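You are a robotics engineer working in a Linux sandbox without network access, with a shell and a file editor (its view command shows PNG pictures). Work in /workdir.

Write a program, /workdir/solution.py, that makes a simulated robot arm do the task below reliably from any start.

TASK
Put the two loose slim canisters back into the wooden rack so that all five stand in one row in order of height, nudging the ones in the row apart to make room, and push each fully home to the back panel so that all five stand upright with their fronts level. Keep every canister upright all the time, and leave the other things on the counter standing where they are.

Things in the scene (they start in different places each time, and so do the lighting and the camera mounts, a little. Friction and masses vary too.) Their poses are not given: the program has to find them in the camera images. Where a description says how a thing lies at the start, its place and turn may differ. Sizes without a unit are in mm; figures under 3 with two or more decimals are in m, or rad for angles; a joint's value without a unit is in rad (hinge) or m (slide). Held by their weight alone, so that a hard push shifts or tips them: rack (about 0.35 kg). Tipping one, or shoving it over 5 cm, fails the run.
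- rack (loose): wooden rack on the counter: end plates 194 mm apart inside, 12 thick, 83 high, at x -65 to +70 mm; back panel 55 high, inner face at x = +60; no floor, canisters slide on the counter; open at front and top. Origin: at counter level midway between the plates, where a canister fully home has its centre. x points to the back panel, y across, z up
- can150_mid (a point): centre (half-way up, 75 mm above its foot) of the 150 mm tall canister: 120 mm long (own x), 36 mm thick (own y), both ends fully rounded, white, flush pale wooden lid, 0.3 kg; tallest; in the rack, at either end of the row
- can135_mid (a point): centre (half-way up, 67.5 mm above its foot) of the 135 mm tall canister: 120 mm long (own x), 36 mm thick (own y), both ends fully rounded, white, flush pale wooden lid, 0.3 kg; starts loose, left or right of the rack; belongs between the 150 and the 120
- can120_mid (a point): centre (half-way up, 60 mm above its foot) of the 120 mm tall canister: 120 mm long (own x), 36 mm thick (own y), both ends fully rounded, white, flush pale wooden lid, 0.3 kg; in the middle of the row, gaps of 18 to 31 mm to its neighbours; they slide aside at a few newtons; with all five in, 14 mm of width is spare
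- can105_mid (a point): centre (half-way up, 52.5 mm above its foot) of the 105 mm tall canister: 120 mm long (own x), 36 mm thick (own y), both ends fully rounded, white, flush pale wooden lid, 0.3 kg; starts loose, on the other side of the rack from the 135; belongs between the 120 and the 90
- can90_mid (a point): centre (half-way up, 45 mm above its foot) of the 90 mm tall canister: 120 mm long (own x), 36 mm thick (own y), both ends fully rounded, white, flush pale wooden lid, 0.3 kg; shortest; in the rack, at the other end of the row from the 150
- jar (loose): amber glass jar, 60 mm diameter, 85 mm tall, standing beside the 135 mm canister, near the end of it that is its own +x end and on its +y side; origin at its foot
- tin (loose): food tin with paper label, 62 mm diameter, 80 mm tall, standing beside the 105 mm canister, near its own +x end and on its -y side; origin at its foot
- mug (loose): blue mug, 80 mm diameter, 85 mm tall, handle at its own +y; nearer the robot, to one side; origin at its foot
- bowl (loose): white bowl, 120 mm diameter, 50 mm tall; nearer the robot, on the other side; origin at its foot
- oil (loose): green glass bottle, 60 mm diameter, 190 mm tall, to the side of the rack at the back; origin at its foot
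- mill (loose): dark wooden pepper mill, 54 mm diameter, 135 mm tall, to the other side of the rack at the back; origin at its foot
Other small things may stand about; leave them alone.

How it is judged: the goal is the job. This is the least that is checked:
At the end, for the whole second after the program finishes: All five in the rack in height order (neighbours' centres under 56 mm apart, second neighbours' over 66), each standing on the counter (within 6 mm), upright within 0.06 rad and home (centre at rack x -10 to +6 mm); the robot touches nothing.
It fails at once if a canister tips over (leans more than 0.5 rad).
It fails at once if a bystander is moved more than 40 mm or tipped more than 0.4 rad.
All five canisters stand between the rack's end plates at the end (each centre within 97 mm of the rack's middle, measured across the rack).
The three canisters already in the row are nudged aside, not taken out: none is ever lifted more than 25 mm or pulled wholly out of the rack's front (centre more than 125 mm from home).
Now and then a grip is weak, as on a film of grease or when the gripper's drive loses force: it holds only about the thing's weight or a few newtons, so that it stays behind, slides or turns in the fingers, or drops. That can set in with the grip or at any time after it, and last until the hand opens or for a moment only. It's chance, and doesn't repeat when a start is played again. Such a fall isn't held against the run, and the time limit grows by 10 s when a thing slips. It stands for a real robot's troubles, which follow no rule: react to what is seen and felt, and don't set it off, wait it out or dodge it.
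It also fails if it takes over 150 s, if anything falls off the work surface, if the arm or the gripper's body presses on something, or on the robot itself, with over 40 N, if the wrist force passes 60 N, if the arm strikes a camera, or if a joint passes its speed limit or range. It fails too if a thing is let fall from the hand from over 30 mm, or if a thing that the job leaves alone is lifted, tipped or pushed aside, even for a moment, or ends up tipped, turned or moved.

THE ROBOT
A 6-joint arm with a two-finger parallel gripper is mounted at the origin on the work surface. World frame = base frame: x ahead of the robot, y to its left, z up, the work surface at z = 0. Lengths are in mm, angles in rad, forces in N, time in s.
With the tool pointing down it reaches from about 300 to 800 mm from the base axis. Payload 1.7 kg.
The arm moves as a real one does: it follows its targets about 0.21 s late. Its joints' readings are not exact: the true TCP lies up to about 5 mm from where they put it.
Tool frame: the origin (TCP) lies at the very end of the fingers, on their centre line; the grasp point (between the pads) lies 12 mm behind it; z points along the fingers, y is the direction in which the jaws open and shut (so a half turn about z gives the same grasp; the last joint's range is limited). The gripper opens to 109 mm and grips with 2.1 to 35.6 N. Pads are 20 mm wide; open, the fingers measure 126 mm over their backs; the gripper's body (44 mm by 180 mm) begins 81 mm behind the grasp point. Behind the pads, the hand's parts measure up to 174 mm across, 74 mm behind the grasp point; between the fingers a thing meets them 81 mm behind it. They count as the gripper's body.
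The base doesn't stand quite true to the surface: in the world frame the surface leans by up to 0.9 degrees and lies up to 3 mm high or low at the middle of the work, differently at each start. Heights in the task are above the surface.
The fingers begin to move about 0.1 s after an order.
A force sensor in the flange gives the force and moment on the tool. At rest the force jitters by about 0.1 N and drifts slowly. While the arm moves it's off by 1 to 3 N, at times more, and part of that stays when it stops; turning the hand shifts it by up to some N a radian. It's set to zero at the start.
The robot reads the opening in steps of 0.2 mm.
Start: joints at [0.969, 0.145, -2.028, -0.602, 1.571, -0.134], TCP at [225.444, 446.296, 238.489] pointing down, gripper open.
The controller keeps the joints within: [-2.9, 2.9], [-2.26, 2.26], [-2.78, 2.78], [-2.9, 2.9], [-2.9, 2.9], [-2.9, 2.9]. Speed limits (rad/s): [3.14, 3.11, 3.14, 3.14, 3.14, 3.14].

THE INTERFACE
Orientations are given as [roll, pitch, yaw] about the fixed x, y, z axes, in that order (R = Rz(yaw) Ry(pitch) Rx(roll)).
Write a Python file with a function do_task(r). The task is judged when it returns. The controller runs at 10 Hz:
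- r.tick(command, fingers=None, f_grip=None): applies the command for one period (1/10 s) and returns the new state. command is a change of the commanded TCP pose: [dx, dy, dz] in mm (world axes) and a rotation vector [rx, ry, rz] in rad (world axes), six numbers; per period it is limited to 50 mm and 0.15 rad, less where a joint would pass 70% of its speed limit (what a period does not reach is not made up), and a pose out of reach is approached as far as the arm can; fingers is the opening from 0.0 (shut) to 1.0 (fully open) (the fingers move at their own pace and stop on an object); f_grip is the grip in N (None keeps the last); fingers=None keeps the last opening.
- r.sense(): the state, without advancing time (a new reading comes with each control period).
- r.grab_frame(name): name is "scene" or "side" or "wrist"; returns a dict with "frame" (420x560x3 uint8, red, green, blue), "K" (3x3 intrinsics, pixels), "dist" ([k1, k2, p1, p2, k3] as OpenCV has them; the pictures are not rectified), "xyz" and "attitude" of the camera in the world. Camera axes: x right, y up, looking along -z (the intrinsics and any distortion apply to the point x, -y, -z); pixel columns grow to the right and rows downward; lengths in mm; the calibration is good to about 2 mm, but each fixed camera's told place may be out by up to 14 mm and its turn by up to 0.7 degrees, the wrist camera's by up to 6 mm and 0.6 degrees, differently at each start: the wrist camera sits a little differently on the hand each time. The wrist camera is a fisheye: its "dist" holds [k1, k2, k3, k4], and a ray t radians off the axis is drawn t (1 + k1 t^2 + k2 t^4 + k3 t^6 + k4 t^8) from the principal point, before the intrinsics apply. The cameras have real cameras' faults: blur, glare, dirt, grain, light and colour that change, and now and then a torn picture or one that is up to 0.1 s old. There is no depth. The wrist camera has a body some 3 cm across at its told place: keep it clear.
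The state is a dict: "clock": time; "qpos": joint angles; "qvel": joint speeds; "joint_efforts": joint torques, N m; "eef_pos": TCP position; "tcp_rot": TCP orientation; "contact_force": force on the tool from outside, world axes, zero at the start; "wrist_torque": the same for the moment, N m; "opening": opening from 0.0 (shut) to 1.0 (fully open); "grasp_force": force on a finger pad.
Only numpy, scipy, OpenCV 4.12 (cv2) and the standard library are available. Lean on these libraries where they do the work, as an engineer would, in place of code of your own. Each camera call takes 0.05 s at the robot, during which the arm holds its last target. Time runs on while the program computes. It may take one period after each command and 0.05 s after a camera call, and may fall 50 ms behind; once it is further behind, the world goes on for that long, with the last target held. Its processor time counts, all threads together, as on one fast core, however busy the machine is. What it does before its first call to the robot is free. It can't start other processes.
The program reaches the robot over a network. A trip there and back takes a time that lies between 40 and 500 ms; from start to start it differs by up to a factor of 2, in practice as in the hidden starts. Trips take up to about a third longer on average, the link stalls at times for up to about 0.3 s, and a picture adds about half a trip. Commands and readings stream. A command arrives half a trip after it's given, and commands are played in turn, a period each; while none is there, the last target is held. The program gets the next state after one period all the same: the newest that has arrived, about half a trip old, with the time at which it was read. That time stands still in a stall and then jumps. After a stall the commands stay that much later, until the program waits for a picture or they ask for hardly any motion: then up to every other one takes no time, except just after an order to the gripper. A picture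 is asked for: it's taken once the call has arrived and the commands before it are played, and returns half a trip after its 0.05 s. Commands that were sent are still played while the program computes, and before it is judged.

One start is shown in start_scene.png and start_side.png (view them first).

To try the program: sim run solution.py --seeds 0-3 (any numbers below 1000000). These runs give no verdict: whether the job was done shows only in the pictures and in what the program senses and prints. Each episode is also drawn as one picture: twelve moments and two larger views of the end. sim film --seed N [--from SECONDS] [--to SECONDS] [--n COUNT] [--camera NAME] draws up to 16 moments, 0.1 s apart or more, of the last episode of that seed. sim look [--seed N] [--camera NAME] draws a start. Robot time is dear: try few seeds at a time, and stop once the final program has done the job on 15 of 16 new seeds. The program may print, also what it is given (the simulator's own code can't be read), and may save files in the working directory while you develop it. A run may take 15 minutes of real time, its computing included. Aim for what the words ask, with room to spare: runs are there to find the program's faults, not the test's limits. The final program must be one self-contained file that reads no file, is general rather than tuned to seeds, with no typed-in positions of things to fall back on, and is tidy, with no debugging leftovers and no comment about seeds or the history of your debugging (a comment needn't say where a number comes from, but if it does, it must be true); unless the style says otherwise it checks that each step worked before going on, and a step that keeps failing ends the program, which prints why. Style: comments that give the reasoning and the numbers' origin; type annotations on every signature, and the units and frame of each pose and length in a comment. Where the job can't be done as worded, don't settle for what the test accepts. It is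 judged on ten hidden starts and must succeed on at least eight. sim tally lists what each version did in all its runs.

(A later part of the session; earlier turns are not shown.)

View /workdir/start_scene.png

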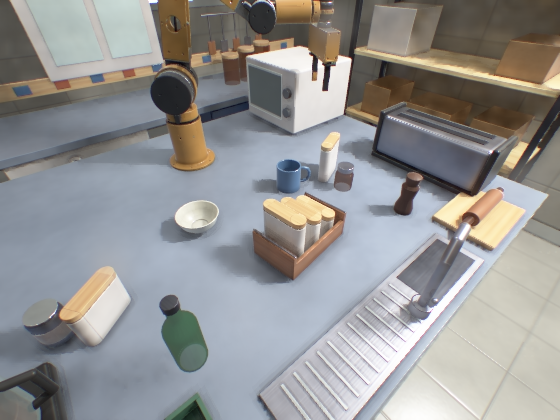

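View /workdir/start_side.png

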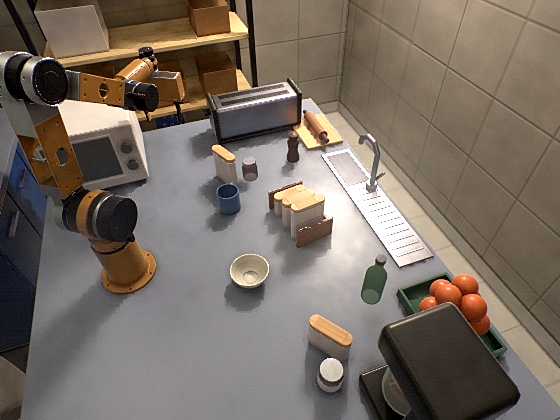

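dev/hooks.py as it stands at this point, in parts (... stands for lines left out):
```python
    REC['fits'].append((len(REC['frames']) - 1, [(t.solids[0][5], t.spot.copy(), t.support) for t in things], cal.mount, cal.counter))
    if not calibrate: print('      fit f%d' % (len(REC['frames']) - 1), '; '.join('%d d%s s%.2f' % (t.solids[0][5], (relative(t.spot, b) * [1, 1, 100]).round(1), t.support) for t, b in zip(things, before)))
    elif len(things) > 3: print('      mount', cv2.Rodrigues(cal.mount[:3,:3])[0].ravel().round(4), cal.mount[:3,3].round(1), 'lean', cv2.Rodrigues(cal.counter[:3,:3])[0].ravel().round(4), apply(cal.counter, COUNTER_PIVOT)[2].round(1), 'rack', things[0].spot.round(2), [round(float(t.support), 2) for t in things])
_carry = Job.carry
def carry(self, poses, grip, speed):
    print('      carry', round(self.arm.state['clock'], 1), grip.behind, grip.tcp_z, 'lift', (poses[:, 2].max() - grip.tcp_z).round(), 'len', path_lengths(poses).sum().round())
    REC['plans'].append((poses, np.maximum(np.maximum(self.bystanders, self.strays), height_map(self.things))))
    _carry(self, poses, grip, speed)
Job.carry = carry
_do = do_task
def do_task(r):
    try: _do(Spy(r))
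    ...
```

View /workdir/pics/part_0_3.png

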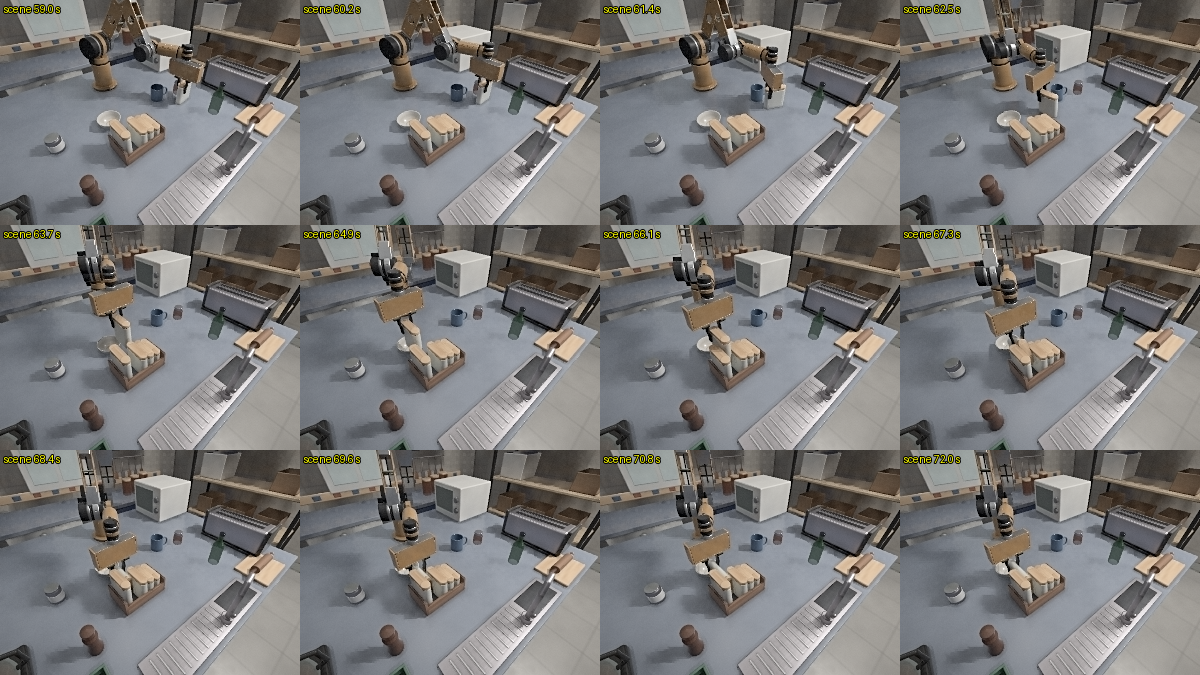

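```bash
cd /workdir; sim film --seed 3 --from 58.5 --to 68.5 --n 16 --camera wrist; cd dev; cat > tk.py <<'E'
from vw import *
for seed in sys.argv[1:]:
    R=rec(seed); T=R['ticks']; cum=np.cumsum([c[:3] for c,k,s in T],0); P=np.array([s['eef_pos'] for c,k,s in T]); t=np.array([s['clock'] for c,k,s in T])
    mov=np.array([np.abs(c).max()>1e-6 for c,k,s in T]); off=None; n=0
    still=np.zeros(len(T),int)
    for i in range(1,len(T)): still[i]=0 if mov[i] else still[i-1]+1
    e=P-cum; e-=np.median(e[(still>=7)&(t>14)],0)
    print(seed)
    for k in range(3,12):
        m=(still==k)&(t>14)
        if m.any(): print('  ',k,m.sum(),np.abs(e[m]).mean(0).round(1),np.abs(e[m]).max(0).round(1))
    g=np.array([s['grasp_force'] for c,k,s in T]); print('   grasp values',sorted(set(np.round(g[g>6]).tolist())))
E
python3 tk.py 31 3 11 16 21
```

```text
picture: /workdir/pics/part_1_3.png
31
   3 20 [7.8 7.8 5.4] [29.9 39.4 25.3]
   4 20 [4.1 4.6 4. ] [15.1 22.2 20.3]
   5 18 [2.4 3.3 1.8] [ 6.7 22.2  6. ]
   6 10 [0.5 0.4 1.1] [1.9 1.8 1.9]
   7 10 [0.3 0.3 0.8] [1.1 1.3 1.8]
   8 8 [0.3 0.2 0.6] [0.6 0.5 2.1]
   9 8 [0.2 0.1 0.6] [0.6 0.3 2.1]
   10 7 [0.2 0.1 0.5] [0.5 0.3 1.5]
   11 4 [0.1 0.  0.3] [0.1 0.1 0.4]
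   grasp values [25.0]
3
   3 21 [8.1 7.9 6.2] [33.5 50.5 31.6]
   4 21 [4.9 5.  4.1] [18.4 32.4 16.7]
   5 19 [3.  2.6 2. ] [11.1 10.6  8.4]
   6 13 [0.6 0.2 1.4] [3.1 1.5 4. ]
   7 13 [0.3 0.1 0.8] [0.9 0.5 2. ]
   8 9 [0.2 0.1 0.6] [0.4 0.3 1.3]
   9 8 [0.2 0.1 0.3] [0.4 0.2 0.5]
   10 8 [0.1 0.1 0.2] [0.4 0.2 0.4]
   11 4 [0.  0.  0.2] [0.1 0.1 0.2]
   grasp values [19.0, 25.0]
11
   3 20 [7.2 7.3 4.6] [24.4 27.4 18.1]
   4 19 [4.1 3.9 2.9] [13.8 14.9  8.2]
   5 18 [1.9 2.1 1.7] [5.8 7.9 6.8]
   6 12 [0.7 0.3 1.1] [4.1 1.1 3.2]
   7 11 [0.4 0.2 0.9] [1.3 0.6 2.9]
   8 10 [0.4 0.2 0.8] [1.2 0.4 2.2]
   9 8 [0.3 0.1 0.5] [1.  0.3 1.7]
   10 5 [0.  0.  0.2] [0.1 0.1 0.3]
   11 5 [0.1 0.  0.1] [0.1 0.  0.2]
   grasp values [25.0]
16
   3 32 [15.4 17.5 13. ] [61.3 94.8 55.9]
   4 32 [12.5 12.9  9.1] [59.  62.2 44.2]
   5 32 [8.8 9.1 6.5] [46.3 37.8 38.7]
   6 21 [2.3 0.9 6.5] [29.8 11.9 25.7]
   7 18 [1.4 0.6 3.3] [16.1  4.9 12. ]
   8 18 [0.4 0.4 0.9] [2.3 2.2 2.7]
   9 18 [0.3 0.3 0.5] [0.9 1.  1.9]
   10 13 [0.4 0.2 0.7] [0.9 0.5 1.7]
   11 11 [0.5 0.3 0.9] [1.  0.5 1.6]
   grasp values [25.0]
21
   3 31 [18.7 30.3 11. ] [ 59.7 113.8  57.5]
   4 31 [15.6 23.7  7.9] [50.9 83.8 42.1]
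   5 31 [10.8 16.1  6.1] [35.8 63.1 29.2]
   6 22 [2.3 0.8 5.3] [32.   8.  24.8]
   7 13 [2.  0.8 4.3] [17.9  5.4 13.5]
   8 12 [0.7 0.5 1.5] [4.  2.6 2.7]
   9 12 [0.5 0.3 0.8] [1.9 1.8 1.8]
   10 10 [0.5 0.2 0.7] [1.1 1.2 1.8]
   11 9 [0.6 0.2 0.8] [1.1 0.7 2.1]
   grasp values [25.0]
```

View /workdir/pics/part_1_3.png

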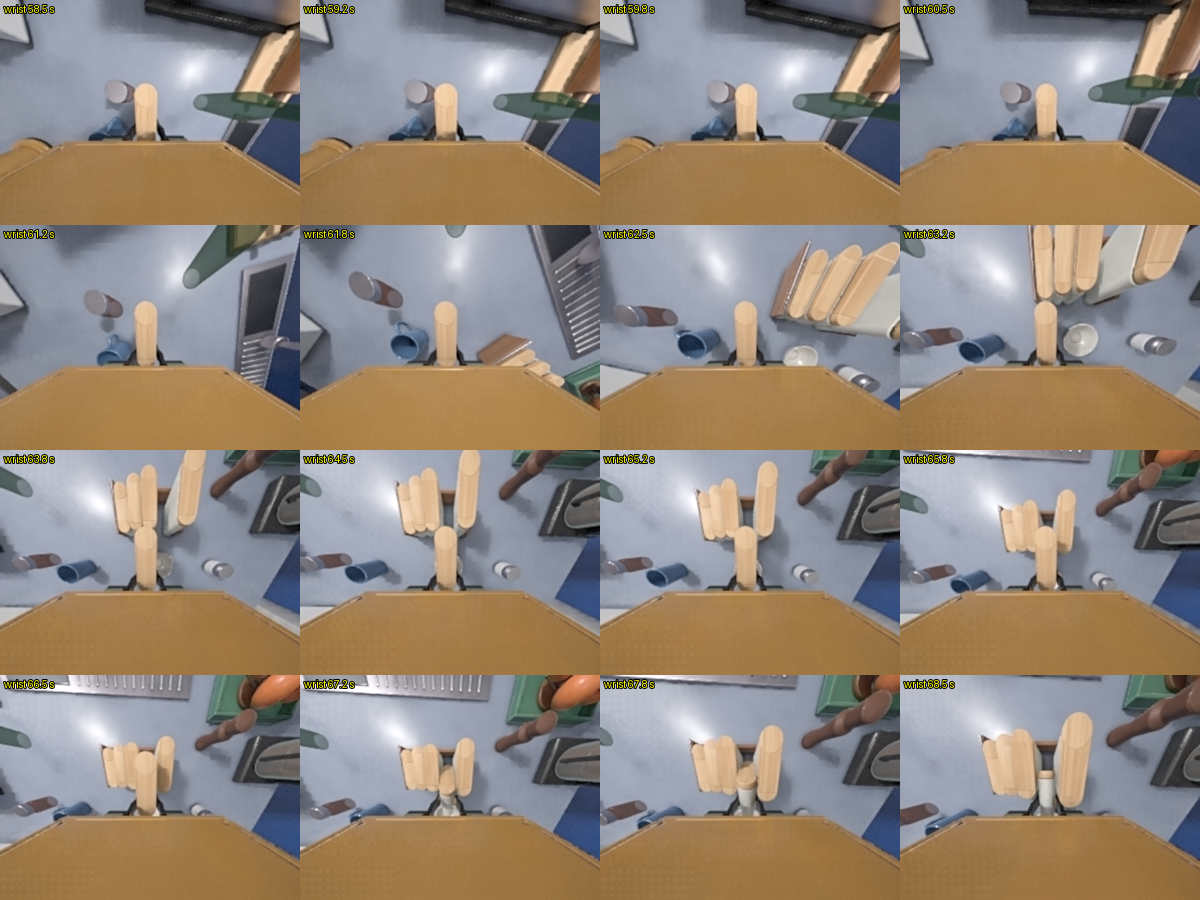

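```bash
cd /workdir/dev; cat > tf.py <<'E'
from vw import *
from scipy.ndimage import median_filter
for seed in (31,3,11,16,21):
    T=rec(seed)['ticks']; F=np.array([s['contact_force'][2] for c,k,s in T]); g=np.array([s['grasp_force']>10 for c,k,s in T]); t=np.array([s['clock'] for c,k,s in T])
    M=median_filter(F,5); on=np.flatnonzero(np.diff(g.astype(int))==1); off=np.flatnonzero(np.diff(g.astype(int))==-1)
    for a in on:
        b=off[off>a][0]
        if b-a>45: print(seed,round(t[a]),'before',F[a-3:a].mean().round(1),'held',M[a+12:b-2].min().round(1),np.median(M[a+12:b]).round(1),M[a+12:b-2].max().round(1),'after',F[b+9:b+14].mean().round(1))
    print('   free',np.percentile(M[~g],[1,50,99]).round(1))
E
python3 tf.py; cat > tl.py <<'E'
from vw import *
import solution
for mix in (0,0.5,0.8,1.0):
    out=[]
    for seed,frames in ((31,(6,7,10,13)),(3,(6,7,9)),(11,(5,6,7,10,12)),(16,(5,8,13,16,17)),(21,(5,8,11,13,14))):
        R=rec(seed); sup=[];xs=[]
        for i in frames:
            th,cal=state(R,i); v=view(R,i); c=v.colour; v.wood=(1+.5*mix)*((1-mix)*c[...,0]+mix*c[...,1]-c[...,2])/v.light
            cans=[t for t in th if t.is_canister]; rack=[t for t in th if not t.is_canister][0]
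            for t in cans: t.spot=t.spot+[2,-2,0]
            fit([v],cans,th,cal,(7,3,2)); sup+=[t.support for t in cans]
        out.append((seed,round(float(min(sup)),2),round(float(np.mean(sup)),2),[round(float(relative(t.spot,rack.spot)[0]),1) for t in cans]))
    print(mix,*out,sep='\n   ')
E
python3 tl.py
```

```text
31 36 before 0.4 held -3.6 -3.1 -2.3 after -0.2
31 57 before 0.2 held -4.1 -3.5 -2.9 after 0.1
   free [-3.1 -0.   1.4]
3 36 before 0.2 held -3.8 -2.9 -2.5 after -2.2
3 58 before 0.2 held -4.0 -3.1 0.6 after 4.1
   free [-4.3 -0.3  4.6]
11 35 before 0.7 held -3.8 -3.2 -2.4 after 0.1
11 58 before 0.6 held -4.8 -3.4 -2.6 after -2.3
   free [-3.   0.3  1. ]
16 75 before 0.3 held -4.3 -3.2 -2.6 after -2.7
16 100 before 0.3 held -4.5 -3.7 -2.7 after 0.4
   free [-3.7  0.   3. ]
21 46 before 0.3 held -3.8 -3.4 -2.4 after 0.3
21 71 before 0.4 held -4.9 -4.1 -3.4 after 0.3
   free [-3.3  0.2  2.3]
0
   (31, 0.94, 0.99, [-1.4, 0.1, 0.2, 0.4, -0.8])
   (3, 0.86, 0.98, [-1.9, -0.3, 0.3, -3.5])
   (11, 0.5, 0.83, [-1.5, 0.8, 1.2, 0.3, -5.1])
   (16, 0.68, 0.87, [-1.3, 1.1, 0.2, 0.3, -0.2])
   (21, 0.73, 0.92, [-2.9, -1.4, -3.1, -0.8, -0.0])
0.5
   (31, 0.94, 1.0, [-1.4, 0.1, 0.3, 0.4, -0.8])
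   (3, 0.91, 0.99, [-1.9, -0.3, 0.3, -3.5])
   (11, 0.5, 0.86, [-1.6, 0.7, 1.2, 0.4, -4.8])
   (16, 0.72, 0.91, [-1.4, 1.0, 0.2, 0.3, -0.1])
   (21, 0.73, 0.92, [-2.9, -1.4, -3.1, -0.8, -0.1])
0.8
   (31, 0.94, 1.0, [-1.3, 0.1, 0.3, 0.4, -0.7])
   (3, 0.95, 0.99, [-1.9, -0.3, 0.3, -3.5])
   (11, 0.82, 0.93, [-1.7, 0.7, 1.2, 0.6, -4.0])
   (16, 0.75, 0.94, [-1.4, 1.0, 0.2, 0.3, -0.1])
   (21, 0.76, 0.93, [-2.9, -1.4, -3.1, -0.7, -0.1])
1.0
   (31, 0.91, 0.99, [-1.3, 0.1, 0.3, 0.4, -0.6])
   (3, 0.95, 1.0, [-1.9, -0.3, 0.3, -3.4])
   (11, 0.84, 0.96, [-1.7, 0.6, 1.1, 0.6, -3.7])
   (16, 0.8, 0.96, [-1.4, 1.0, 0.2, 0.4, -0.0])
   (21, 0.76, 0.93, [-2.9, -1.4, -3.0, -0.7, -0.1])
```

```bash
cd /workdir; python3 - <<'E'
s=open('solution.py').read()
def rep(a,b,n=1):
    global s
    assert s.count(a)==n,(s.count(a),a)
    s=s.replace(a,b)
rep('''        # Red minus blue sets wood off from white, grey and blue alike, and glare adds none.
        self.wood = (self.colour[..., 0] - self.colour[..., 2]) / self.light
''','''        # Red minus blue sets wood off from white, grey and blue alike, and glare adds none.
        # Mostly green in place of red favours the lids over the rack, even if red is burnt out.
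        red, green, blue = np.moveaxis(self.colour, 2, 0) / self.light
        self.wood = red - blue
        self.pale_wood = 1.5 * (0.85 * green + 0.15 * red - blue)
''')
rep("wood = self.mean([np.clip(view.wood * 2, 0, 1) for view in self.views], height)","wood = self.mean([np.clip(view.pale_wood * 2, 0, 1) for view in self.views], height)")
rep('''                # A lid's strong edge would draw the faint edge of a plate next to it.
                lids = [] if thing.is_canister else [other for other in scene if other.is_canister]
                matches[i, k] = find_edges(view, view.wood, without_lids(sight, view, eye, lids),
                                           poses[i, k], seen_outline(thing, scene, eye), reach)
''','''                # A lid's strong edge would draw the faint edge of a plate next to it.
                images = ((view.pale_wood, sight) if thing.is_canister
                          else (view.wood, without_lids(sight, view, eye, scene)))
                matches[i, k] = find_edges(view, *images, poses[i, k],
                                           seen_outline(thing, scene, eye), reach)
''')
rep('''canisters: Sequence[Thing]) -> Array:
    """A view's `sight` less these canisters' lids and the 2 pixels of blur about them."""
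    sight = sight.copy()
    for canister in canisters:
''','''scene: Iterable[Thing]) -> Array:
    """A view's `sight` less the canisters' lids and the 2 pixels of blur about them."""
    sight = sight.copy()
    for canister in (thing for thing in scene if thing.is_canister):
''')
rep('''    weights: Array  # from 0 for no edge to 1 for a clear one

    def misses(self, in_camera: Array) -> Array:
''','''    weights: Array  # from 0 for no edge to 1 for a clear one
    crosswise: Array  # whether the outline runs across the model's x there, and so fixes x

    def misses(self, in_camera: Array) -> Array:
        """Per edge, by how many pixels the outline lies outside it at this pose (4x4)."""
''')
rep("return Edges(np.zeros((0, 16)), np.zeros(0), np.zeros(0))","return Edges(np.zeros((0, 16)), np.zeros(0), np.zeros(0), np.zeros(0, bool))")
rep('''    return Edges(slopes, -top @ steps / top.sum(1) - slopes @ in_camera.ravel(), weights)''','''    return Edges(slopes, -top @ steps / top.sum(1) - slopes @ in_camera.ravel(), weights,
                 abs(directions[:, 1]) > 0.7)''')
rep('''        thing.support = hits.sum() / max(len(hits), 20)
''','''        # Ends and sides are judged apart: a lid that is out lengthwise still fits along its sides.
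        crosswise = np.concatenate([matches[i, k].crosswise for i in range(len(views))])
        thing.support = min(hits[part].sum() / max(part.sum(), 6) for part in (crosswise, ~crosswise))
''')
# planning
rep('''HEADROOM = 12.0  # mm kept above things
CARRY_LIFT = 8.0  # mm above the counter, whose height is known to about 3
''','''# The counter's height is known to about 3 mm, and the arm was seen to dip by up to 6 where a
# joint reverses.
HEADROOM = 14.0  # mm kept above things
CARRY_LIFT = 14.0  # mm kept above the counter
''')
rep("LOW_TCP = 74.0  # mm: the lowest TCP that still keeps the hand 10 above the tallest canister","LOW_TCP = 76.0  # mm: the lowest TCP that still keeps the hand 12 above the tallest canister")
rep('''product((MARGIN, 9, 5), (0, 16, 30),
                                              (LOW_TCP, 88, height - 22, height - 12), yaws):''','''product((10, 5), (0, 10, 20, 30),
                                              (LOW_TCP, 90, height - 22, height - 12), yaws):''')
rep("grip.parts(), margin)) <= 4:","grip.parts(), margin)) <= HEADROOM / 2:")
a=s.index('# -------------------------------------------------------------------------------------- motion')
s=s[:a]+'''# -------------------------------------------------------------------------------------- motion

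PERIOD = 0.1  # s
SETTLE = 5  # periods: the arm follows 0.21 s late, and takes as long again to come to rest
TRAVEL_Z = 208.0  # mm: the fingertips clear the tallest bystander, the bottle, by 18
FAST, CARRY, APPROACH, CONTACT = 420.0, 230.0, 140.0, 55.0  # top speeds, mm/s
ACCELERATION = 900.0  # mm/s^2: a tenth of g, which neither sways the arm nor shifts a load
WORK_OPENING = 52.0  # mm: 8 either side of a canister, and room beside it in the row
GRIP_FORCE = 25.0  # N: ample even off centre, yet it lets a jammed canister slide
LEAST_WEIGHT = 1.3  # N: under half a canister's, and twice the drift seen in the vertical force
BUMP = 15.0  # N: well above the sensor's error in motion (6 seen) and the few N that a push takes


class Arm:
    """The robot, moved in the counter frame with its fingers pointing down."""

    def __init__(self, robot: Any) -> None:
        self.robot = robot
        self.calibration = Calibration()
        frame = robot.grab_frame("wrist")
        self.state = robot.sense()
        self.target = self.reported()  # world, 4x4: the sum of the commands so far
        self.camera_in_tool = np.linalg.inv(self.target) @ View.camera_in_world(frame)
        self.first_view = View(frame, self.camera_in_tool, self.opening)
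        self.upward_forces: deque[float] = deque([0.0], maxlen=5)  # N, the last half second's
        self.empty_force = 0.0  # N: their level just before the last grip
        self.grip_z: float | None = None  # mm: TCP z at the grip, for as long as it lasts

    def reported(self) -> Array:
        """The tool frame in the world (4x4), as last read."""
        return from_rpy(self.state["tcp_rot"], self.state["eef_pos"])

    def pose_of(self, tool: Array) -> Array:
        """The pose of a tool frame given in the world (4x4)."""
        tool = np.linalg.inv(self.calibration.counter) @ tool
        yaw = np.arctan2(tool[1, 0], tool[0, 0])
        bearing = np.arctan2(tool[1, 3], tool[0, 3])  # the last joint keeps the yaw within pi of it
        return np.append(tool[:3, 3], bearing + (yaw - bearing + np.pi) % (2 * np.pi) - np.pi)

    @property
    def pose(self) -> Array:
        """The commanded pose."""
        return self.pose_of(self.target)

    @property
    def spot(self) -> Array:
        """The commanded pose without its height."""
        return self.pose[[0, 1, 3]]

    @property
    def opening(self) -> float:
        """Between the pads, mm."""
        return self.state["opening"] * MAX_OPENING

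    # ---- moving

    def tick(self, change: Array, **gripper: float) -> None:
        """One period; `change` is a shift (mm) and a rotation vector (rad), world axes."""
        self.state = self.robot.tick(change, **gripper)
        self.upward_forces.append(self.state["contact_force"][2])

    def wait(self, periods: int) -> None:
        for _ in range(periods):
            self.tick(np.zeros(6))

    def wait_until(self, done: Callable[[], bool], complaint: str) -> None:
        for _ in range(20):  # 2 s outlast a slow link, a stall and the fingers' travel
            if done():
                return
            self.wait(1)
        raise StepFailed(complaint)

    def command(self, target: Array) -> None:
        """Command a tool frame (world, 4x4), in as many periods as the controller's limits ask."""
        shift = target[:3, 3] - self.target[:3, 3]
        spin = Rotation.from_matrix(target[:3, :3] @ self.target[:3, :3].T).as_rotvec()
        periods = 1 + int(max(np.linalg.norm(shift) / 49, np.linalg.norm(spin) / 0.148))
        for _ in range(periods):
            self.tick(np.append(shift, spin) / periods)
        self.target = target

    def follow(self, path: Array, speed: float, watch: Callable[[], None] | None = None) -> None:
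        """Move through poses (n, 4), from rest to rest; `watch` may raise to stop the move."""
        path = np.vstack([self.pose, path])
        along = np.append(0, np.cumsum(path_lengths(path) + 1e-9))
        # Half a cosine wave: its peak speed is pi/2 L/T and its peak acceleration pi^2/2 L/T^2.
        duration = max(np.pi / 2 * along[-1] / speed, np.pi * np.sqrt(along[-1] / 2 / ACCELERATION))
        phases = np.linspace(0, np.pi, int(np.ceil(duration / PERIOD)) + 1)[1:]
        force_before = self.state["contact_force"]
        for distance in along[-1] * (1 - np.cos(phases)) / 2:
            x, y, z, yaw = (np.interp(distance, along, column) for column in path.T)
            self.command(self.calibration.counter @ from_rpy((np.pi, 0, yaw), (x, y, z)))
            force = self.state["contact_force"]
            if min(np.linalg.norm(force - force_before), np.linalg.norm(force)) > BUMP:
                self.command(self.reported())  # takes back the commands that had run ahead
                raise StepFailed("the hand ran into something")
            if watch:
                watch()

    def move(self, spot: Array, z: float, speed: float,
             watch: Callable[[], None] | None = None) -> None:
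        """Move the TCP straight to height z (mm) above a spot."""
        self.follow(np.array([spot[0], spot[1], z, spot[2]]), speed, watch)

    def move_z(self, z: float, speed: float) -> None:
        """Move the TCP straight up or down to height z (mm)."""
        self.move(self.spot, z, speed)

    def travel(self, spot: Array, z: float = TRAVEL_Z) -> None:
        """Rise clear of everything, then cross to height z (mm) above a spot."""
        if self.pose[2] < TRAVEL_Z - 3:
            self.move_z(TRAVEL_Z, FAST)
        turning = abs(spot[2] - self.pose[3]) * YAW_ARM
        length = path_lengths(np.array([self.pose, [*spot[:2], z, spot[2]]]))[0]
        # The controller turns the hand at 1.5 rad/s at most.
        self.move(spot, z, min(FAST, 1.4 * YAW_ARM * (length + 1) / (turning + 1)))

    def take_bearings(self) -> None:
        """With the arm at rest, reckon anew from where it is, dropping any commands cut short."""
        self.wait(1)
        self.target = self.reported()

    def look(self) -> View:
        """A wrist picture, once the arm has come to rest."""
        self.wait(SETTLE)
        frame = self.robot.grab_frame("wrist")
        self.state = self.robot.sense()
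        if path_lengths(np.array([self.pose, self.pose_of(self.reported())]))[0] > 5:
            self.wait(SETTLE)
            self.take_bearings()
        return View(frame, self.camera_in_tool, self.opening)

    # ---- gripping

    def set_fingers(self, opening: float) -> None:
        """Order an opening (mm), without waiting for it."""
        self.tick(np.zeros(6), fingers=opening / MAX_OPENING, f_grip=GRIP_FORCE)

    def is_empty(self) -> bool:
        """Whether the fingers have shut further than a canister would let them."""
        return self.opening < 2 * RADIUS - 5

    def holds(self) -> bool:
        """Whether the fingers are firmly shut on something as thick as a canister."""
        return abs(self.opening - 2 * RADIUS) < 3 and self.state["grasp_force"] > GRIP_FORCE / 2

    def bears_weight(self) -> bool:
        """Whether a canister's weight hangs on the hand."""
        return self.empty_force - np.median(self.upward_forces) > LEAST_WEIGHT

    def check_hold(self) -> None:
        if not self.holds():
            raise StepFailed(f"the grip gave way (opening {self.opening:.0f} mm, "
                             f"{self.state['grasp_force']:.0f} N)")

    def pick_up(self, spot: Array, z: float, lift: float) -> None:
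        """Come down to grip at a spot and height z, rise by `lift` (mm), and feel for the weight."""
        self.travel(spot)
        self.move_z(z, APPROACH)
        self.wait(SETTLE - 1)
        self.empty_force = float(np.median(self.upward_forces))
        self.grip_z = z
        self.set_fingers(0)
        self.wait_until(self.holds, "the fingers did not get a firm hold")
        self.move_z(z + lift, CONTACT)
        self.wait_until(self.bears_weight, "the canister stayed behind")

    def put_down(self) -> None:
        """Stand the canister on the counter and let go. The grip stays firm to the end, or weight
        could turn it. One that has slid down to the counter already is not pressed into it."""
        if self.bears_weight():
            self.move_z(self.grip_z + 0.5, CONTACT)
        self.wait(SETTLE - 1)
        self.grip_z = None
        self.set_fingers(WORK_OPENING)
        self.wait_until(lambda: self.opening > WORK_OPENING - 8, "the fingers did not open")

    def get_clear(self) -> None:
        """After a failed step, leave any canister in the fingers standing, and rise."""
        self.wait(2 * SETTLE)  # until the readings are those of the arm at rest
        if self.grip_z is not None and not self.is_empty():
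            self.put_down()
        self.grip_z = None
        self.move_z(TRAVEL_Z, APPROACH)


# ----------------------------------------------------------------------------------------- job

# Poses spread over the arm's reach, in a zigzag and fanned out, so that the views differ enough
# to fix heights and the camera's mount. From 270 mm up the fisheye sees some 400 mm all round.
SURVEY = ((460, 290, 270, 0.5), (540, 100, 270, 0.1), (420, -100, 270, -0.1), (500, -290, 270, -0.5))
GOOD_SUPPORT = 0.45  # one end of a lid, or one side, is enough to fix it
END_Y = RACK_HALF_WIDTH - RADIUS - 0.5  # rack y of an outer canister, just off its plate
HOME_X = -1.0  # rack x to aim for: the arm errs by about 1 mm, and more would shove the rack
WIDE_GAP = 39.5  # mm: half of the 7 mm that the rack can spare for each gap
LEVEL, NEARLY_LEVEL = 2.5, 5.0  # mm short of the back panel: worth one more push; worth several
TRIES = 4  # of any one step
TIME_LIMIT = 150.0  # s


class Job:
    """What is known of the scene, and the steps that change it."""

    def __init__(self, robot: Any) -> None:
        self.arm = Arm(robot)
        self.calibration = self.arm.calibration
        self.tries: Counter[str] = Counter()
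        self.survey()
        self.tall_side = np.sign(self.in_rack(150)[1])  # the sign of rack y at the row's tall end

    # ---- seeing

    def survey(self) -> None:
        """Find everything and calibrate; if anything is unclear, look again from other poses."""
        views = [self.arm.first_view]
        for shift, poses in ((0, SURVEY), (40, SURVEY[::-1])):
            for x, y, z, yaw in poses:
                self.arm.travel(np.array([x - shift, y, yaw]), z)
                views.append(self.arm.look())
            try:
                self.read_scene(views)
                self.arm.take_bearings()
                return
            except StepFailed as failure:
                self.report(f"survey: {failure}")
                self.calibration.mount, self.calibration.counter = np.eye(4), np.eye(4)
        raise StepFailed("the survey failed twice")

    def read_scene(self, views: Sequence[View]) -> None:
        """Set the calibration, the canisters, the rack and the obstacle maps from survey views."""
        calibration = self.calibration
        row = find_row(Overhead(views, calibration))
        fit(views, list(row.values()), row.values(), calibration, (9, 4), calibrate=True)
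        self.rack = find_rack(views, row, calibration)
        self.canisters = row | find_loose(Overhead(views, calibration), self.rack)
        fit(views, self.things, self.things, calibration, (6, 3, 2), calibrate=True)
        if min(thing.support for thing in self.things) < GOOD_SUPPORT:
            raise StepFailed("the rack and the five canisters were not all found")
        if calibration.counter[2, 2] < np.cos(0.025):  # the counter leans by 0.016 rad at most
            raise StepFailed("the canisters' heights do not agree with a level counter")
        overhead = Overhead(views, calibration)
        self.bystanders = find_bystanders(overhead, self.canisters, self.rack)
        known = np.maximum(self.bystanders, height_map(self.things))
        self.strays = find_strays(overhead, known) * STRAY_TOP

    @property
    def things(self) -> list[Thing]:
        return [self.rack, *self.canisters.values()]

    def measure(self, view: View, heights: Sequence[int]) -> bool:
        """Measure canisters in a picture; whether all were made out. One that is not where it was
        left, say after a slip, is searched for."""
        wanted = [self.canisters[height] for height in heights]
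        expected = [canister.spot for canister in wanted]
        fit([view], wanted, self.things, self.calibration, (7, 3, 2))
        for height, canister, spot in zip(heights, wanted, expected):
            if canister.support < GOOD_SUPPORT:
                canister.spot = self.search(view, height, spot)
                fit([view], [canister], self.things, self.calibration, (7, 3, 2))
                if canister.support < 1.5 * GOOD_SUPPORT:  # a find has more to prove
                    canister.spot, canister.support = spot, 0.0
        return min(canister.support for canister in wanted) >= GOOD_SUPPORT

    def search(self, view: View, height: int, near: Array) -> Array:
        """The spot near another of the best lid of a height that overlaps no other canister."""
        others = height_map(other for key, other in self.canisters.items()
                            if key != height and other.support >= GOOD_SUPPORT)
        overlaps = [cv2.filter2D((others > 0).astype(np.float32), -1, (box_distance(
            turn(KERNEL_OFFSETS, -yaw), HALF_FLAT, 0) < RADIUS / 2) * 1.0) > 0.5 for yaw in ANY_YAW]
        scores = Overhead([view], self.calibration).lid_scores(height, ANY_YAW, 1.0)
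        return best_spot(scores, ANY_YAW, ~np.array(overlaps) & (distance_map(near) < 220))[1]

    def measure_rack(self, view: View) -> None:
        """Follow the rack if it has been nudged. Its edges are faint and lie close together, so
        the narrowest search that fits is believed, and with no fit it is taken to have stayed."""
        expected = self.rack.spot
        for reaches in ((2.5, 2), (8, 3, 2)):
            fit([view], [self.rack], self.things, self.calibration, reaches)
            if self.rack.support >= 1.5 * GOOD_SUPPORT:
                return
            self.rack.spot = expected

    def look_at_row(self) -> None:
        """Measure the rack and what is in it. The first pose lets the camera see past the lids to
        the back panel and past the fingers to the fronts; the others get round dirt and glare."""
        self.arm.set_fingers(WORK_OPENING)
        for x, y, z in ((-47, 0, TRAVEL_Z), (-80, -30, 230), (-110, 30, 250)):
            self.arm.travel(spot_in(self.rack.spot, x, y), z)
            view = self.arm.look()
            if self.measure(view, self.row()):
                self.measure_rack(view)
                return
        raise StepFailed("cannot make out the canisters in the rack; one may have fallen over")

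    def look_at_loose(self, height: int) -> None:
        """Measure a loose canister from just above it, first finding it from higher up if need be."""
        canister, z = self.canisters[height], TRAVEL_Z
        for _ in range(4):
            expected = canister.spot
            # Standing back a little puts the whole lid in view, ahead of the fingers.
            above = np.append(expected[:2], hand_yaws(expected, self.rack.spot[2])[0])
            self.arm.travel(spot_in(above, -35), z)
            found = self.measure(self.arm.look(), [height])
            if found and z == TRAVEL_Z and np.linalg.norm(canister.spot[:2] - expected[:2]) < 25:
                return
            z = TRAVEL_Z if found else SURVEY[0][2]
        raise StepFailed(f"cannot make out the {height} mm canister; it may have fallen over")

    # ---- where things are and belong

    def in_rack(self, height: int) -> Array:
        """A canister's spot in the rack frame."""
        return relative(self.canisters[height].spot, self.rack.spot)

    def gap(self, height: int) -> Array:
        """A loose canister's home spot: midway between the front ends of its two neighbours."""
        neighbours = [self.in_rack(height + step) for step in (15, -15)]
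        return spot_in(self.rack.spot, 0, np.mean([y - HALF_FLAT * yaw for _, y, yaw in neighbours]))

    def in_gap(self, height: int, least_x: float = MOUTH_X - 15) -> bool:
        """Whether a loose canister stands in line with its gap, beyond rack x `least_x` (mm)."""
        x, y, yaw = relative(self.canisters[height].spot, self.gap(height))
        return least_x < x < 20 and abs(y) < 10 and abs(yaw) < 0.2

    def row(self) -> list[int]:
        """The canisters that are in the rack, if only by their noses."""
        return [height for height in HEIGHTS if height in IN_ROW or self.in_gap(height)]

    def surroundings(self, without: int) -> Array:
        """Height map (mm) of the bystanders and of any other canister that is still loose."""
        return np.maximum(self.bystanders, height_map(
            self.canisters[height] for height in LOOSE if height not in (without, *self.row())))

    # ---- making room

    def slide(self, height: int, stops: Sequence[float]) -> None:
        """Hold a canister of the row by its top 22 mm, above its lower neighbour and the plates,
        and slide it along the back panel through rack y `stops` (mm)."""
        arm, tcp_z = self.arm, height - 22.0
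        ease = 6.0  # mm: takes its weight, or it would drag and tilt when the arm dips
        arm.pick_up(spot_in(self.rack.spot, *self.in_rack(height)[:2]), tcp_z, ease)
        try:
            for y in stops:
                arm.move(spot_in(self.rack.spot, HOME_X, y), tcp_z + ease, CONTACT, arm.check_hold)
                arm.wait(2)  # lets the arm finish the stroke
        finally:
            self.canisters[height].spot = arm.spot
        arm.put_down()

    def slide_tallest(self) -> None:
        self.slide(150, [self.tall_side * END_Y])

    def slide_middle(self) -> None:
        """Shove the shortest to its plate with the middle canister, then centre that one."""
        end = -self.tall_side * END_Y
        self.canisters[90].spot = spot_in(self.rack.spot, self.in_rack(90)[0], end)
        self.slide(120, [end + self.tall_side * 2 * RADIUS, (end + self.in_rack(150)[1]) / 2])

    # ---- putting in

    def plan_carry(self, height: int) -> tuple[Grip, Array, int]:
        """A grip for a loose canister, the poses (n, 4) that carry it to the mouth of its gap, and
        how many of them come before the straight lane into the gap."""
        spot, gap, around = self.canisters[height].spot, self.gap(height), self.surroundings(height)
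        rack = height_map([self.rack] + [self.canisters[h] for h in self.row() if h != height])
        in_lane = self.in_gap(height, LANE_X - 5)  # as it may be after a slip
        # In the lane the rack is no obstacle: the gap was made to fit.
        by_lane = Obstacles(around)
        by_route = by_lane if in_lane else Obstacles(around, rack, self.strays)
        yaws = hand_yaws(spot, gap[2])
        grip = choose_grip(height, spot, yaws[:1] if in_lane else yaws, gap,
                           by_lane if in_lane else Obstacles(around, rack), by_lane)
        start = np.append(spot[:2], grip.yaw)
        route = start[None] if in_lane else plan_route(start, spot_in(gap, LANE_X), grip, by_route)
        lane = np.linspace(route[-1], spot_in(gap, MOUTH_X + grip.behind), 30)
        spots = np.vstack([route, lane])
        lifts = ramped(spots, np.concatenate([by_route.lift(route, grip.parts(), MARGIN),
                                              by_lane.lift(lane, grip.parts(), MARGIN - 4)]))
        # Both ends are reached straight down from wherever the ramps leave off.
        poses = grip.poses(np.vstack([start, spots, spots[-1]]),
                           np.concatenate([[CARRY_LIFT], lifts, [CARRY_LIFT]]))
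        return grip, poses, len(route) + 1

    def insert(self, height: int) -> None:
        """Fetch a loose canister, stand it in the mouth of its gap and push it home."""
        arm = self.arm
        self.look_at_loose(height)
        grip, poses, lane = self.plan_carry(height)
        low = np.flatnonzero(poses[:, 2] <= grip.tcp_z + CARRY_LIFT + 0.01)
        check = low[low < lane][-1]  # the last place before the gap where it could be set down

        def watch() -> None:
            # If the grip weakens above an obstacle, it is best to go on to where it is low again.
            if arm.is_empty() or arm.pose[2] < grip.tcp_z + CARRY_LIFT + 1:
                arm.check_hold()
                # Inside the gap the neighbours may rub and take some of the weight.
                if not arm.bears_weight() and relative(arm.spot, self.rack.spot)[0] < LANE_X - grip.behind:
                    raise StepFailed("the canister has slid down to the counter")

        arm.pick_up(poses[0, [0, 1, 3]], grip.tcp_z, CARRY_LIFT)
        try:
            arm.follow(poses[:check + 1], CARRY, watch)
            self.check_seat(height, grip)
            arm.follow(poses[check:lane], CARRY, watch)
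            arm.follow(poses[lane:], APPROACH / 2, watch)
        except StepFailed:
            if not arm.is_empty() and arm.pose[2] > grip.tcp_z + CARRY_LIFT + 5:
                here = np.argmin(np.linalg.norm(poses[:, :3] - arm.pose[:3], axis=1))
                arm.follow(poses[low[low <= here][-1]:here + 1][::-1], APPROACH)  # back to low ground
            raise
        finally:
            # A canister that has left the fingers is nearer to where the arm was last read to be.
            last = arm.pose_of(arm.reported())[[0, 1, 3]] if arm.is_empty() else arm.spot
            self.canisters[height].spot = spot_in(last, grip.behind)
        arm.put_down()
        self.push_home(height, straddling=True)

    def check_seat(self, height: int, grip: Grip) -> None:
        """Make sure by a picture that the canister has not slid or turned in the fingers."""
        spot = spot_in(self.arm.spot, grip.behind)
        for _ in range(2):  # a picture may be torn
            held = make_canister(height + CARRY_LIFT, spot)
            fit([self.arm.look()], [held], [], self.calibration, (9, 4, 2))
            if held.support >= GOOD_SUPPORT and np.linalg.norm(held.spot[:2] - spot[:2]) < 5:
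                return
        raise StepFailed("the canister has shifted in the fingers")

    # ---- pushing home

    def push_stroke(self, height: int) -> tuple[Array, Array, float | None]:
        """Where the TCP starts and ends (spots) to push a canister home, and the lowest z (mm) with
        room for the hand, as a low push is least apt to tip it; None if there is no room."""
        x, y, yaw = self.in_rack(height)
        reach = HALF_LENGTH + FINGER_HALF_WIDTH
        front_y = y - HALF_FLAT * yaw
        start = spot_in(self.rack.spot, x - reach - 9, front_y)
        end = (spot_in(self.gap(height), HOME_X - reach) if height in LOOSE and x < -20
               else spot_in(self.rack.spot, HOME_X - reach, front_y))
        tcp_z = LOW_TCP + Obstacles(self.surroundings(height)).lift(
            np.linspace(start, end, 12), hand_parts(0, LOW_TCP), 6).max()
        return start, end, tcp_z if tcp_z <= height - 6 else None

    def push_home(self, height: int, straddling: bool = False) -> None:
        """Push a canister to the back panel with the shut fingers. If the open fingers are still
        `straddling` it, they just slide off its front end."""
        arm = self.arm
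        start, end, tcp_z = self.push_stroke(height)
        if tcp_z is None:
            raise StepFailed(f"there is no room to push the {height} mm canister home")
        if straddling:
            arm.move_z(max(tcp_z, arm.pose[2]), APPROACH)
            arm.move(start, arm.pose[2], CARRY)
            arm.wait(3)  # the fingers obey sooner than the arm does
            arm.set_fingers(0)
            try:
                arm.wait_until(lambda: arm.opening < 10, "the fingers shut on the canister")
            except StepFailed:
                arm.grip_z = arm.pose[2]  # so that it is let go before the hand rises
                raise
        else:
            arm.set_fingers(0)
            arm.travel(start)
        arm.move_z(tcp_z, APPROACH)
        try:
            arm.move(end, tcp_z, CONTACT)
        finally:
            self.canisters[height].spot = spot_in(arm.spot, HALF_LENGTH + FINGER_HALF_WIDTH)
        arm.wait(2)  # lets the arm finish the stroke
        arm.move(spot_in(end, -8), tcp_z, APPROACH)

    # ---- the whole job

    def next_step(self) -> tuple[str, Callable[[], None]] | None:
        """What the row, as last seen, needs next; None if nothing more can be done for it."""
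        loose = [height for height in LOOSE if height not in self.row()]
        if len(loose) == len(LOOSE):
            y = {height: self.in_rack(height)[1] * self.tall_side for height in IN_ROW}
            if min(y[150] - y[120], y[120] - y[90]) - 2 * RADIUS < WIDE_GAP:
                if y[150] < END_Y - 3:
                    return "slide the 150 aside", self.slide_tallest
                return "slide the 120 and the 90 aside", self.slide_middle
        for height in sorted(self.row(), key=lambda h: self.in_rack(h)[0]):
            name, short = f"push the {height} home", -self.in_rack(height)[0]
            # Fine levelling comes last, and only with time for a push and a look (7 s) to spare.
            fine = not loose and not self.tries[name] and self.arm.state["clock"] < TIME_LIMIT - 15
            if short > (LEVEL if fine else NEARLY_LEVEL) and self.push_stroke(height)[2] is not None:
                return name, partial(self.push_home, height)
        if loose:
            # The one nearer the rack's front goes first, as it may be in the other's way.
            front = spot_in(self.rack.spot, LANE_X)
            height = min(loose, key=lambda h: np.linalg.norm(self.canisters[h].spot[:2] - front[:2]))
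            return f"put the {height} in", partial(self.insert, height)
        return None

    def report(self, text: str) -> None:
        print(f"{self.arm.state['clock']:5.1f} s: {text}")

    def run(self) -> None:
        """Look, do what the row needs, and look again, until it needs nothing."""
        self.look_at_row()
        while (step := self.next_step()) is not None:
            name, action = step
            self.tries[name] += 1
            if self.tries[name] > TRIES:
                raise StepFailed(f"'{name}' did not work in {TRIES} tries")
            self.report(name)
            try:
                action()
            except StepFailed as failure:
                self.report(str(failure))
                self.arm.get_clear()
            self.look_at_row()
        row = {height: self.in_rack(height) for height in HEIGHTS}
        self.report("rack x, y (mm) of the " + "; ".join(
            f"{height}: {x:.1f}, {y:.1f}" for height, (x, y, _) in row.items()))
        if min(x for x, _, _ in row.values()) < -NEARLY_LEVEL:
            raise StepFailed("a canister is not home, and the hand has no room to push it")
        self.report("done")


def do_task(r: Any) -> None:
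    """Do the job, or print why it had to be given up."""
    try:
        Job(r).run()
    except StepFailed as failure:
        print(f"Giving up: {failure}")
'''
rep("from collections import Counter","from collections import Counter, deque")
a=s.index('def choose_grip'); b=s.index('    for margin, behind')
s=s[:a]+'''def hand_yaws(spot: Array, final_yaw: float) -> list[float]:
    """The hand's yaws (rad) for gripping a canister at a spot, the one nearer `final_yaw` first."""
    near = nearest_yaw(spot[2], final_yaw)
    # The last joint stands at the bearing less the yaw, and is kept 0.3 rad inside its range.
    return [yaw for yaw in (near, near - np.copysign(np.pi, near - final_yaw))
            if abs(np.arctan2(spot[1], spot[0]) - yaw) < 2.6]


def choose_grip(height: int, spot: Array, yaws: Sequence[float], gap: Array, at_pick: Obstacles,
                at_gap: Obstacles) -> Grip:
    """The best grip with room at both ends of the carry; `gap` is the canister's home spot.
    Best is central, where weight cannot turn it, and deep, so that a slip stays in the fingers.
    A grip further back sets the canister deeper in the rack, if something stands in front."""
'''+s[b:]
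open('solution.py','w').write(s)
s=open('dev/hooks.py').read()
a=s.index('_carry = Job.carry'); b=s.index('_do = do_task')
s=s[:a]+'''_plan = Job.plan_carry
def plan_carry(self, height):
    grip, poses, lane = _plan(self, height)
    print('      plan', grip.behind, grip.tcp_z, 'lift', (poses[:, 2].max() - grip.tcp_z).round(), 'end lift', (poses[-2, 2] - grip.tcp_z).round(), 'len', path_lengths(poses).sum().round())
    REC['plans'].append((poses, grip.behind, grip.tcp_z, np.maximum(np.maximum(self.bystanders, self.strays), height_map(self.things))))
    return grip, poses, lane
Job.plan_carry = plan_carry
'''+s[b:]
open('dev/hooks.py','w').write(s)
E
cd dev; cat > ts.py <<'E'
from vw import *
import solution,glob,time
_best=solution.best_cell
def survey(views,label):
    j=Job.__new__(Job); j.calibration=Calibration()
    try: j.read_scene(views)
    except StepFailed as e: print(label,'FAILED',e)
    c=j.calibration
    print(label,[round(float(t.support),2) for t in j.things],cv2.Rodrigues(c.counter[:3,:3])[0].ravel()[:2].round(4),apply(c.counter,COUNTER_PIVOT)[2].round(1),j.rack.spot.round(2),j.canisters[135].spot.round(),j.canisters[105].spot.round())
    return j
if __name__=='__main__':
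  for p in sorted(glob.glob('d2/*')): survey([View(f,CIT,s['opening']*109) for f,s in pickle.load(open(p,'rb'))][:4],p)
  for p in sorted(glob.glob('rec/s*')):
    R=pickle.load(open(p,'rb')); survey([view(R,i) for i in range(5)],p)
E
python3 ts.py
```

```text
d2/s11.pkl [0.86, 0.9, 0.84, 0.88, 1.0, 1.0] [-0.0031  0.0001] -1.5 [ 570.96 -110.47   -0.2 ] [427. 278.   1.] [ 416. -478.    1.]
d2/s12.pkl [0.82, 0.9, 0.93, 0.99, 1.0, 1.0] [-0.0031 -0.0062] 2.3 [697.25  99.54  -0.13] [460. 360.  -1.] [ 432. -275.   -1.]
d2/s16.pkl [0.8, 0.91, 0.84, 0.88, 1.0, 1.0] [-0.0033  0.0016] 3.3 [577.57 -78.37  -0.06] [453. 373.   1.] [ 574. -315.    0.]
d2/s21.pkl [0.85, 0.96, 1.0, 0.98, 1.0, 1.0] [-0.0074  0.0024] 7.4 [630.48  96.74  -0.17] [576. 366.  -0.] [ 456. -476.   -1.]
d2/s26.pkl [0.81, 0.98, 0.98, 0.96, 1.0, 1.0] [-0.0028  0.0019] -1.2 [601.27 -33.55   0.1 ] [470. 452.  -1.] [ 439. -455.    0.]
d2/s30.pkl [0.84, 0.97, 0.99, 0.83, 1.0, 1.0] [-0.0054 -0.0043] 0.9 [666.18 -47.19   0.05] [504. 309.   0.] [ 615. -268.   -0.]
d2/s31.pkl [0.84, 0.94, 1.0, 1.0, 1.0, 1.0] [ 0.0054 -0.0024] 2.0 [652.03 -31.39  -0.01] [505. 321.  -1.] [ 508. -408.    1.]
d2/s33.pkl [0.88, 0.88, 1.0, 0.98, 1.0, 1.0] [-0.001   0.0039] 2.4 [678.1  133.54  -0.1 ] [ 490. -277.   -1.] [550. 396.   1.]
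rec/s11.pkl [0.83, 0.89, 0.83, 0.78, 1.0, 1.0] [-0.0049 -0.0066] -1.4 [ 571.13 -110.66   -0.2 ] [427. 278.   1.] [ 417. -478.    1.]
rec/s16.pkl [0.81, 0.96, 0.89, 0.92, 1.0, 1.0] [-0.0053 -0.0019] 3.0 [578.26 -78.73  -0.06] [453. 373.   1.] [ 575. -315.    0.]
rec/s21.pkl [0.86, 0.99, 1.0, 0.95, 1.0, 0.9] [-0.0075  0.0107] 4.8 [627.43  96.82  -0.18] [573. 366.  -0.] [ 452. -478.   -1.]
rec/s3.pkl [0.85, 0.91, 0.95, 0.96, 1.0, 1.0] [ 0.0027 -0.0041] -0.8 [ 574.65 -113.81    0.04] [475. 303.  -1.] [ 473. -429.    1.]
rec/s31.pkl [0.88, 0.99, 1.0, 1.0, 1.0, 1.0] [ 0.0029 -0.0113] 3.2 [654.86 -31.42  -0.01] [507. 321.  -1.] [ 511. -408.    1.]
```

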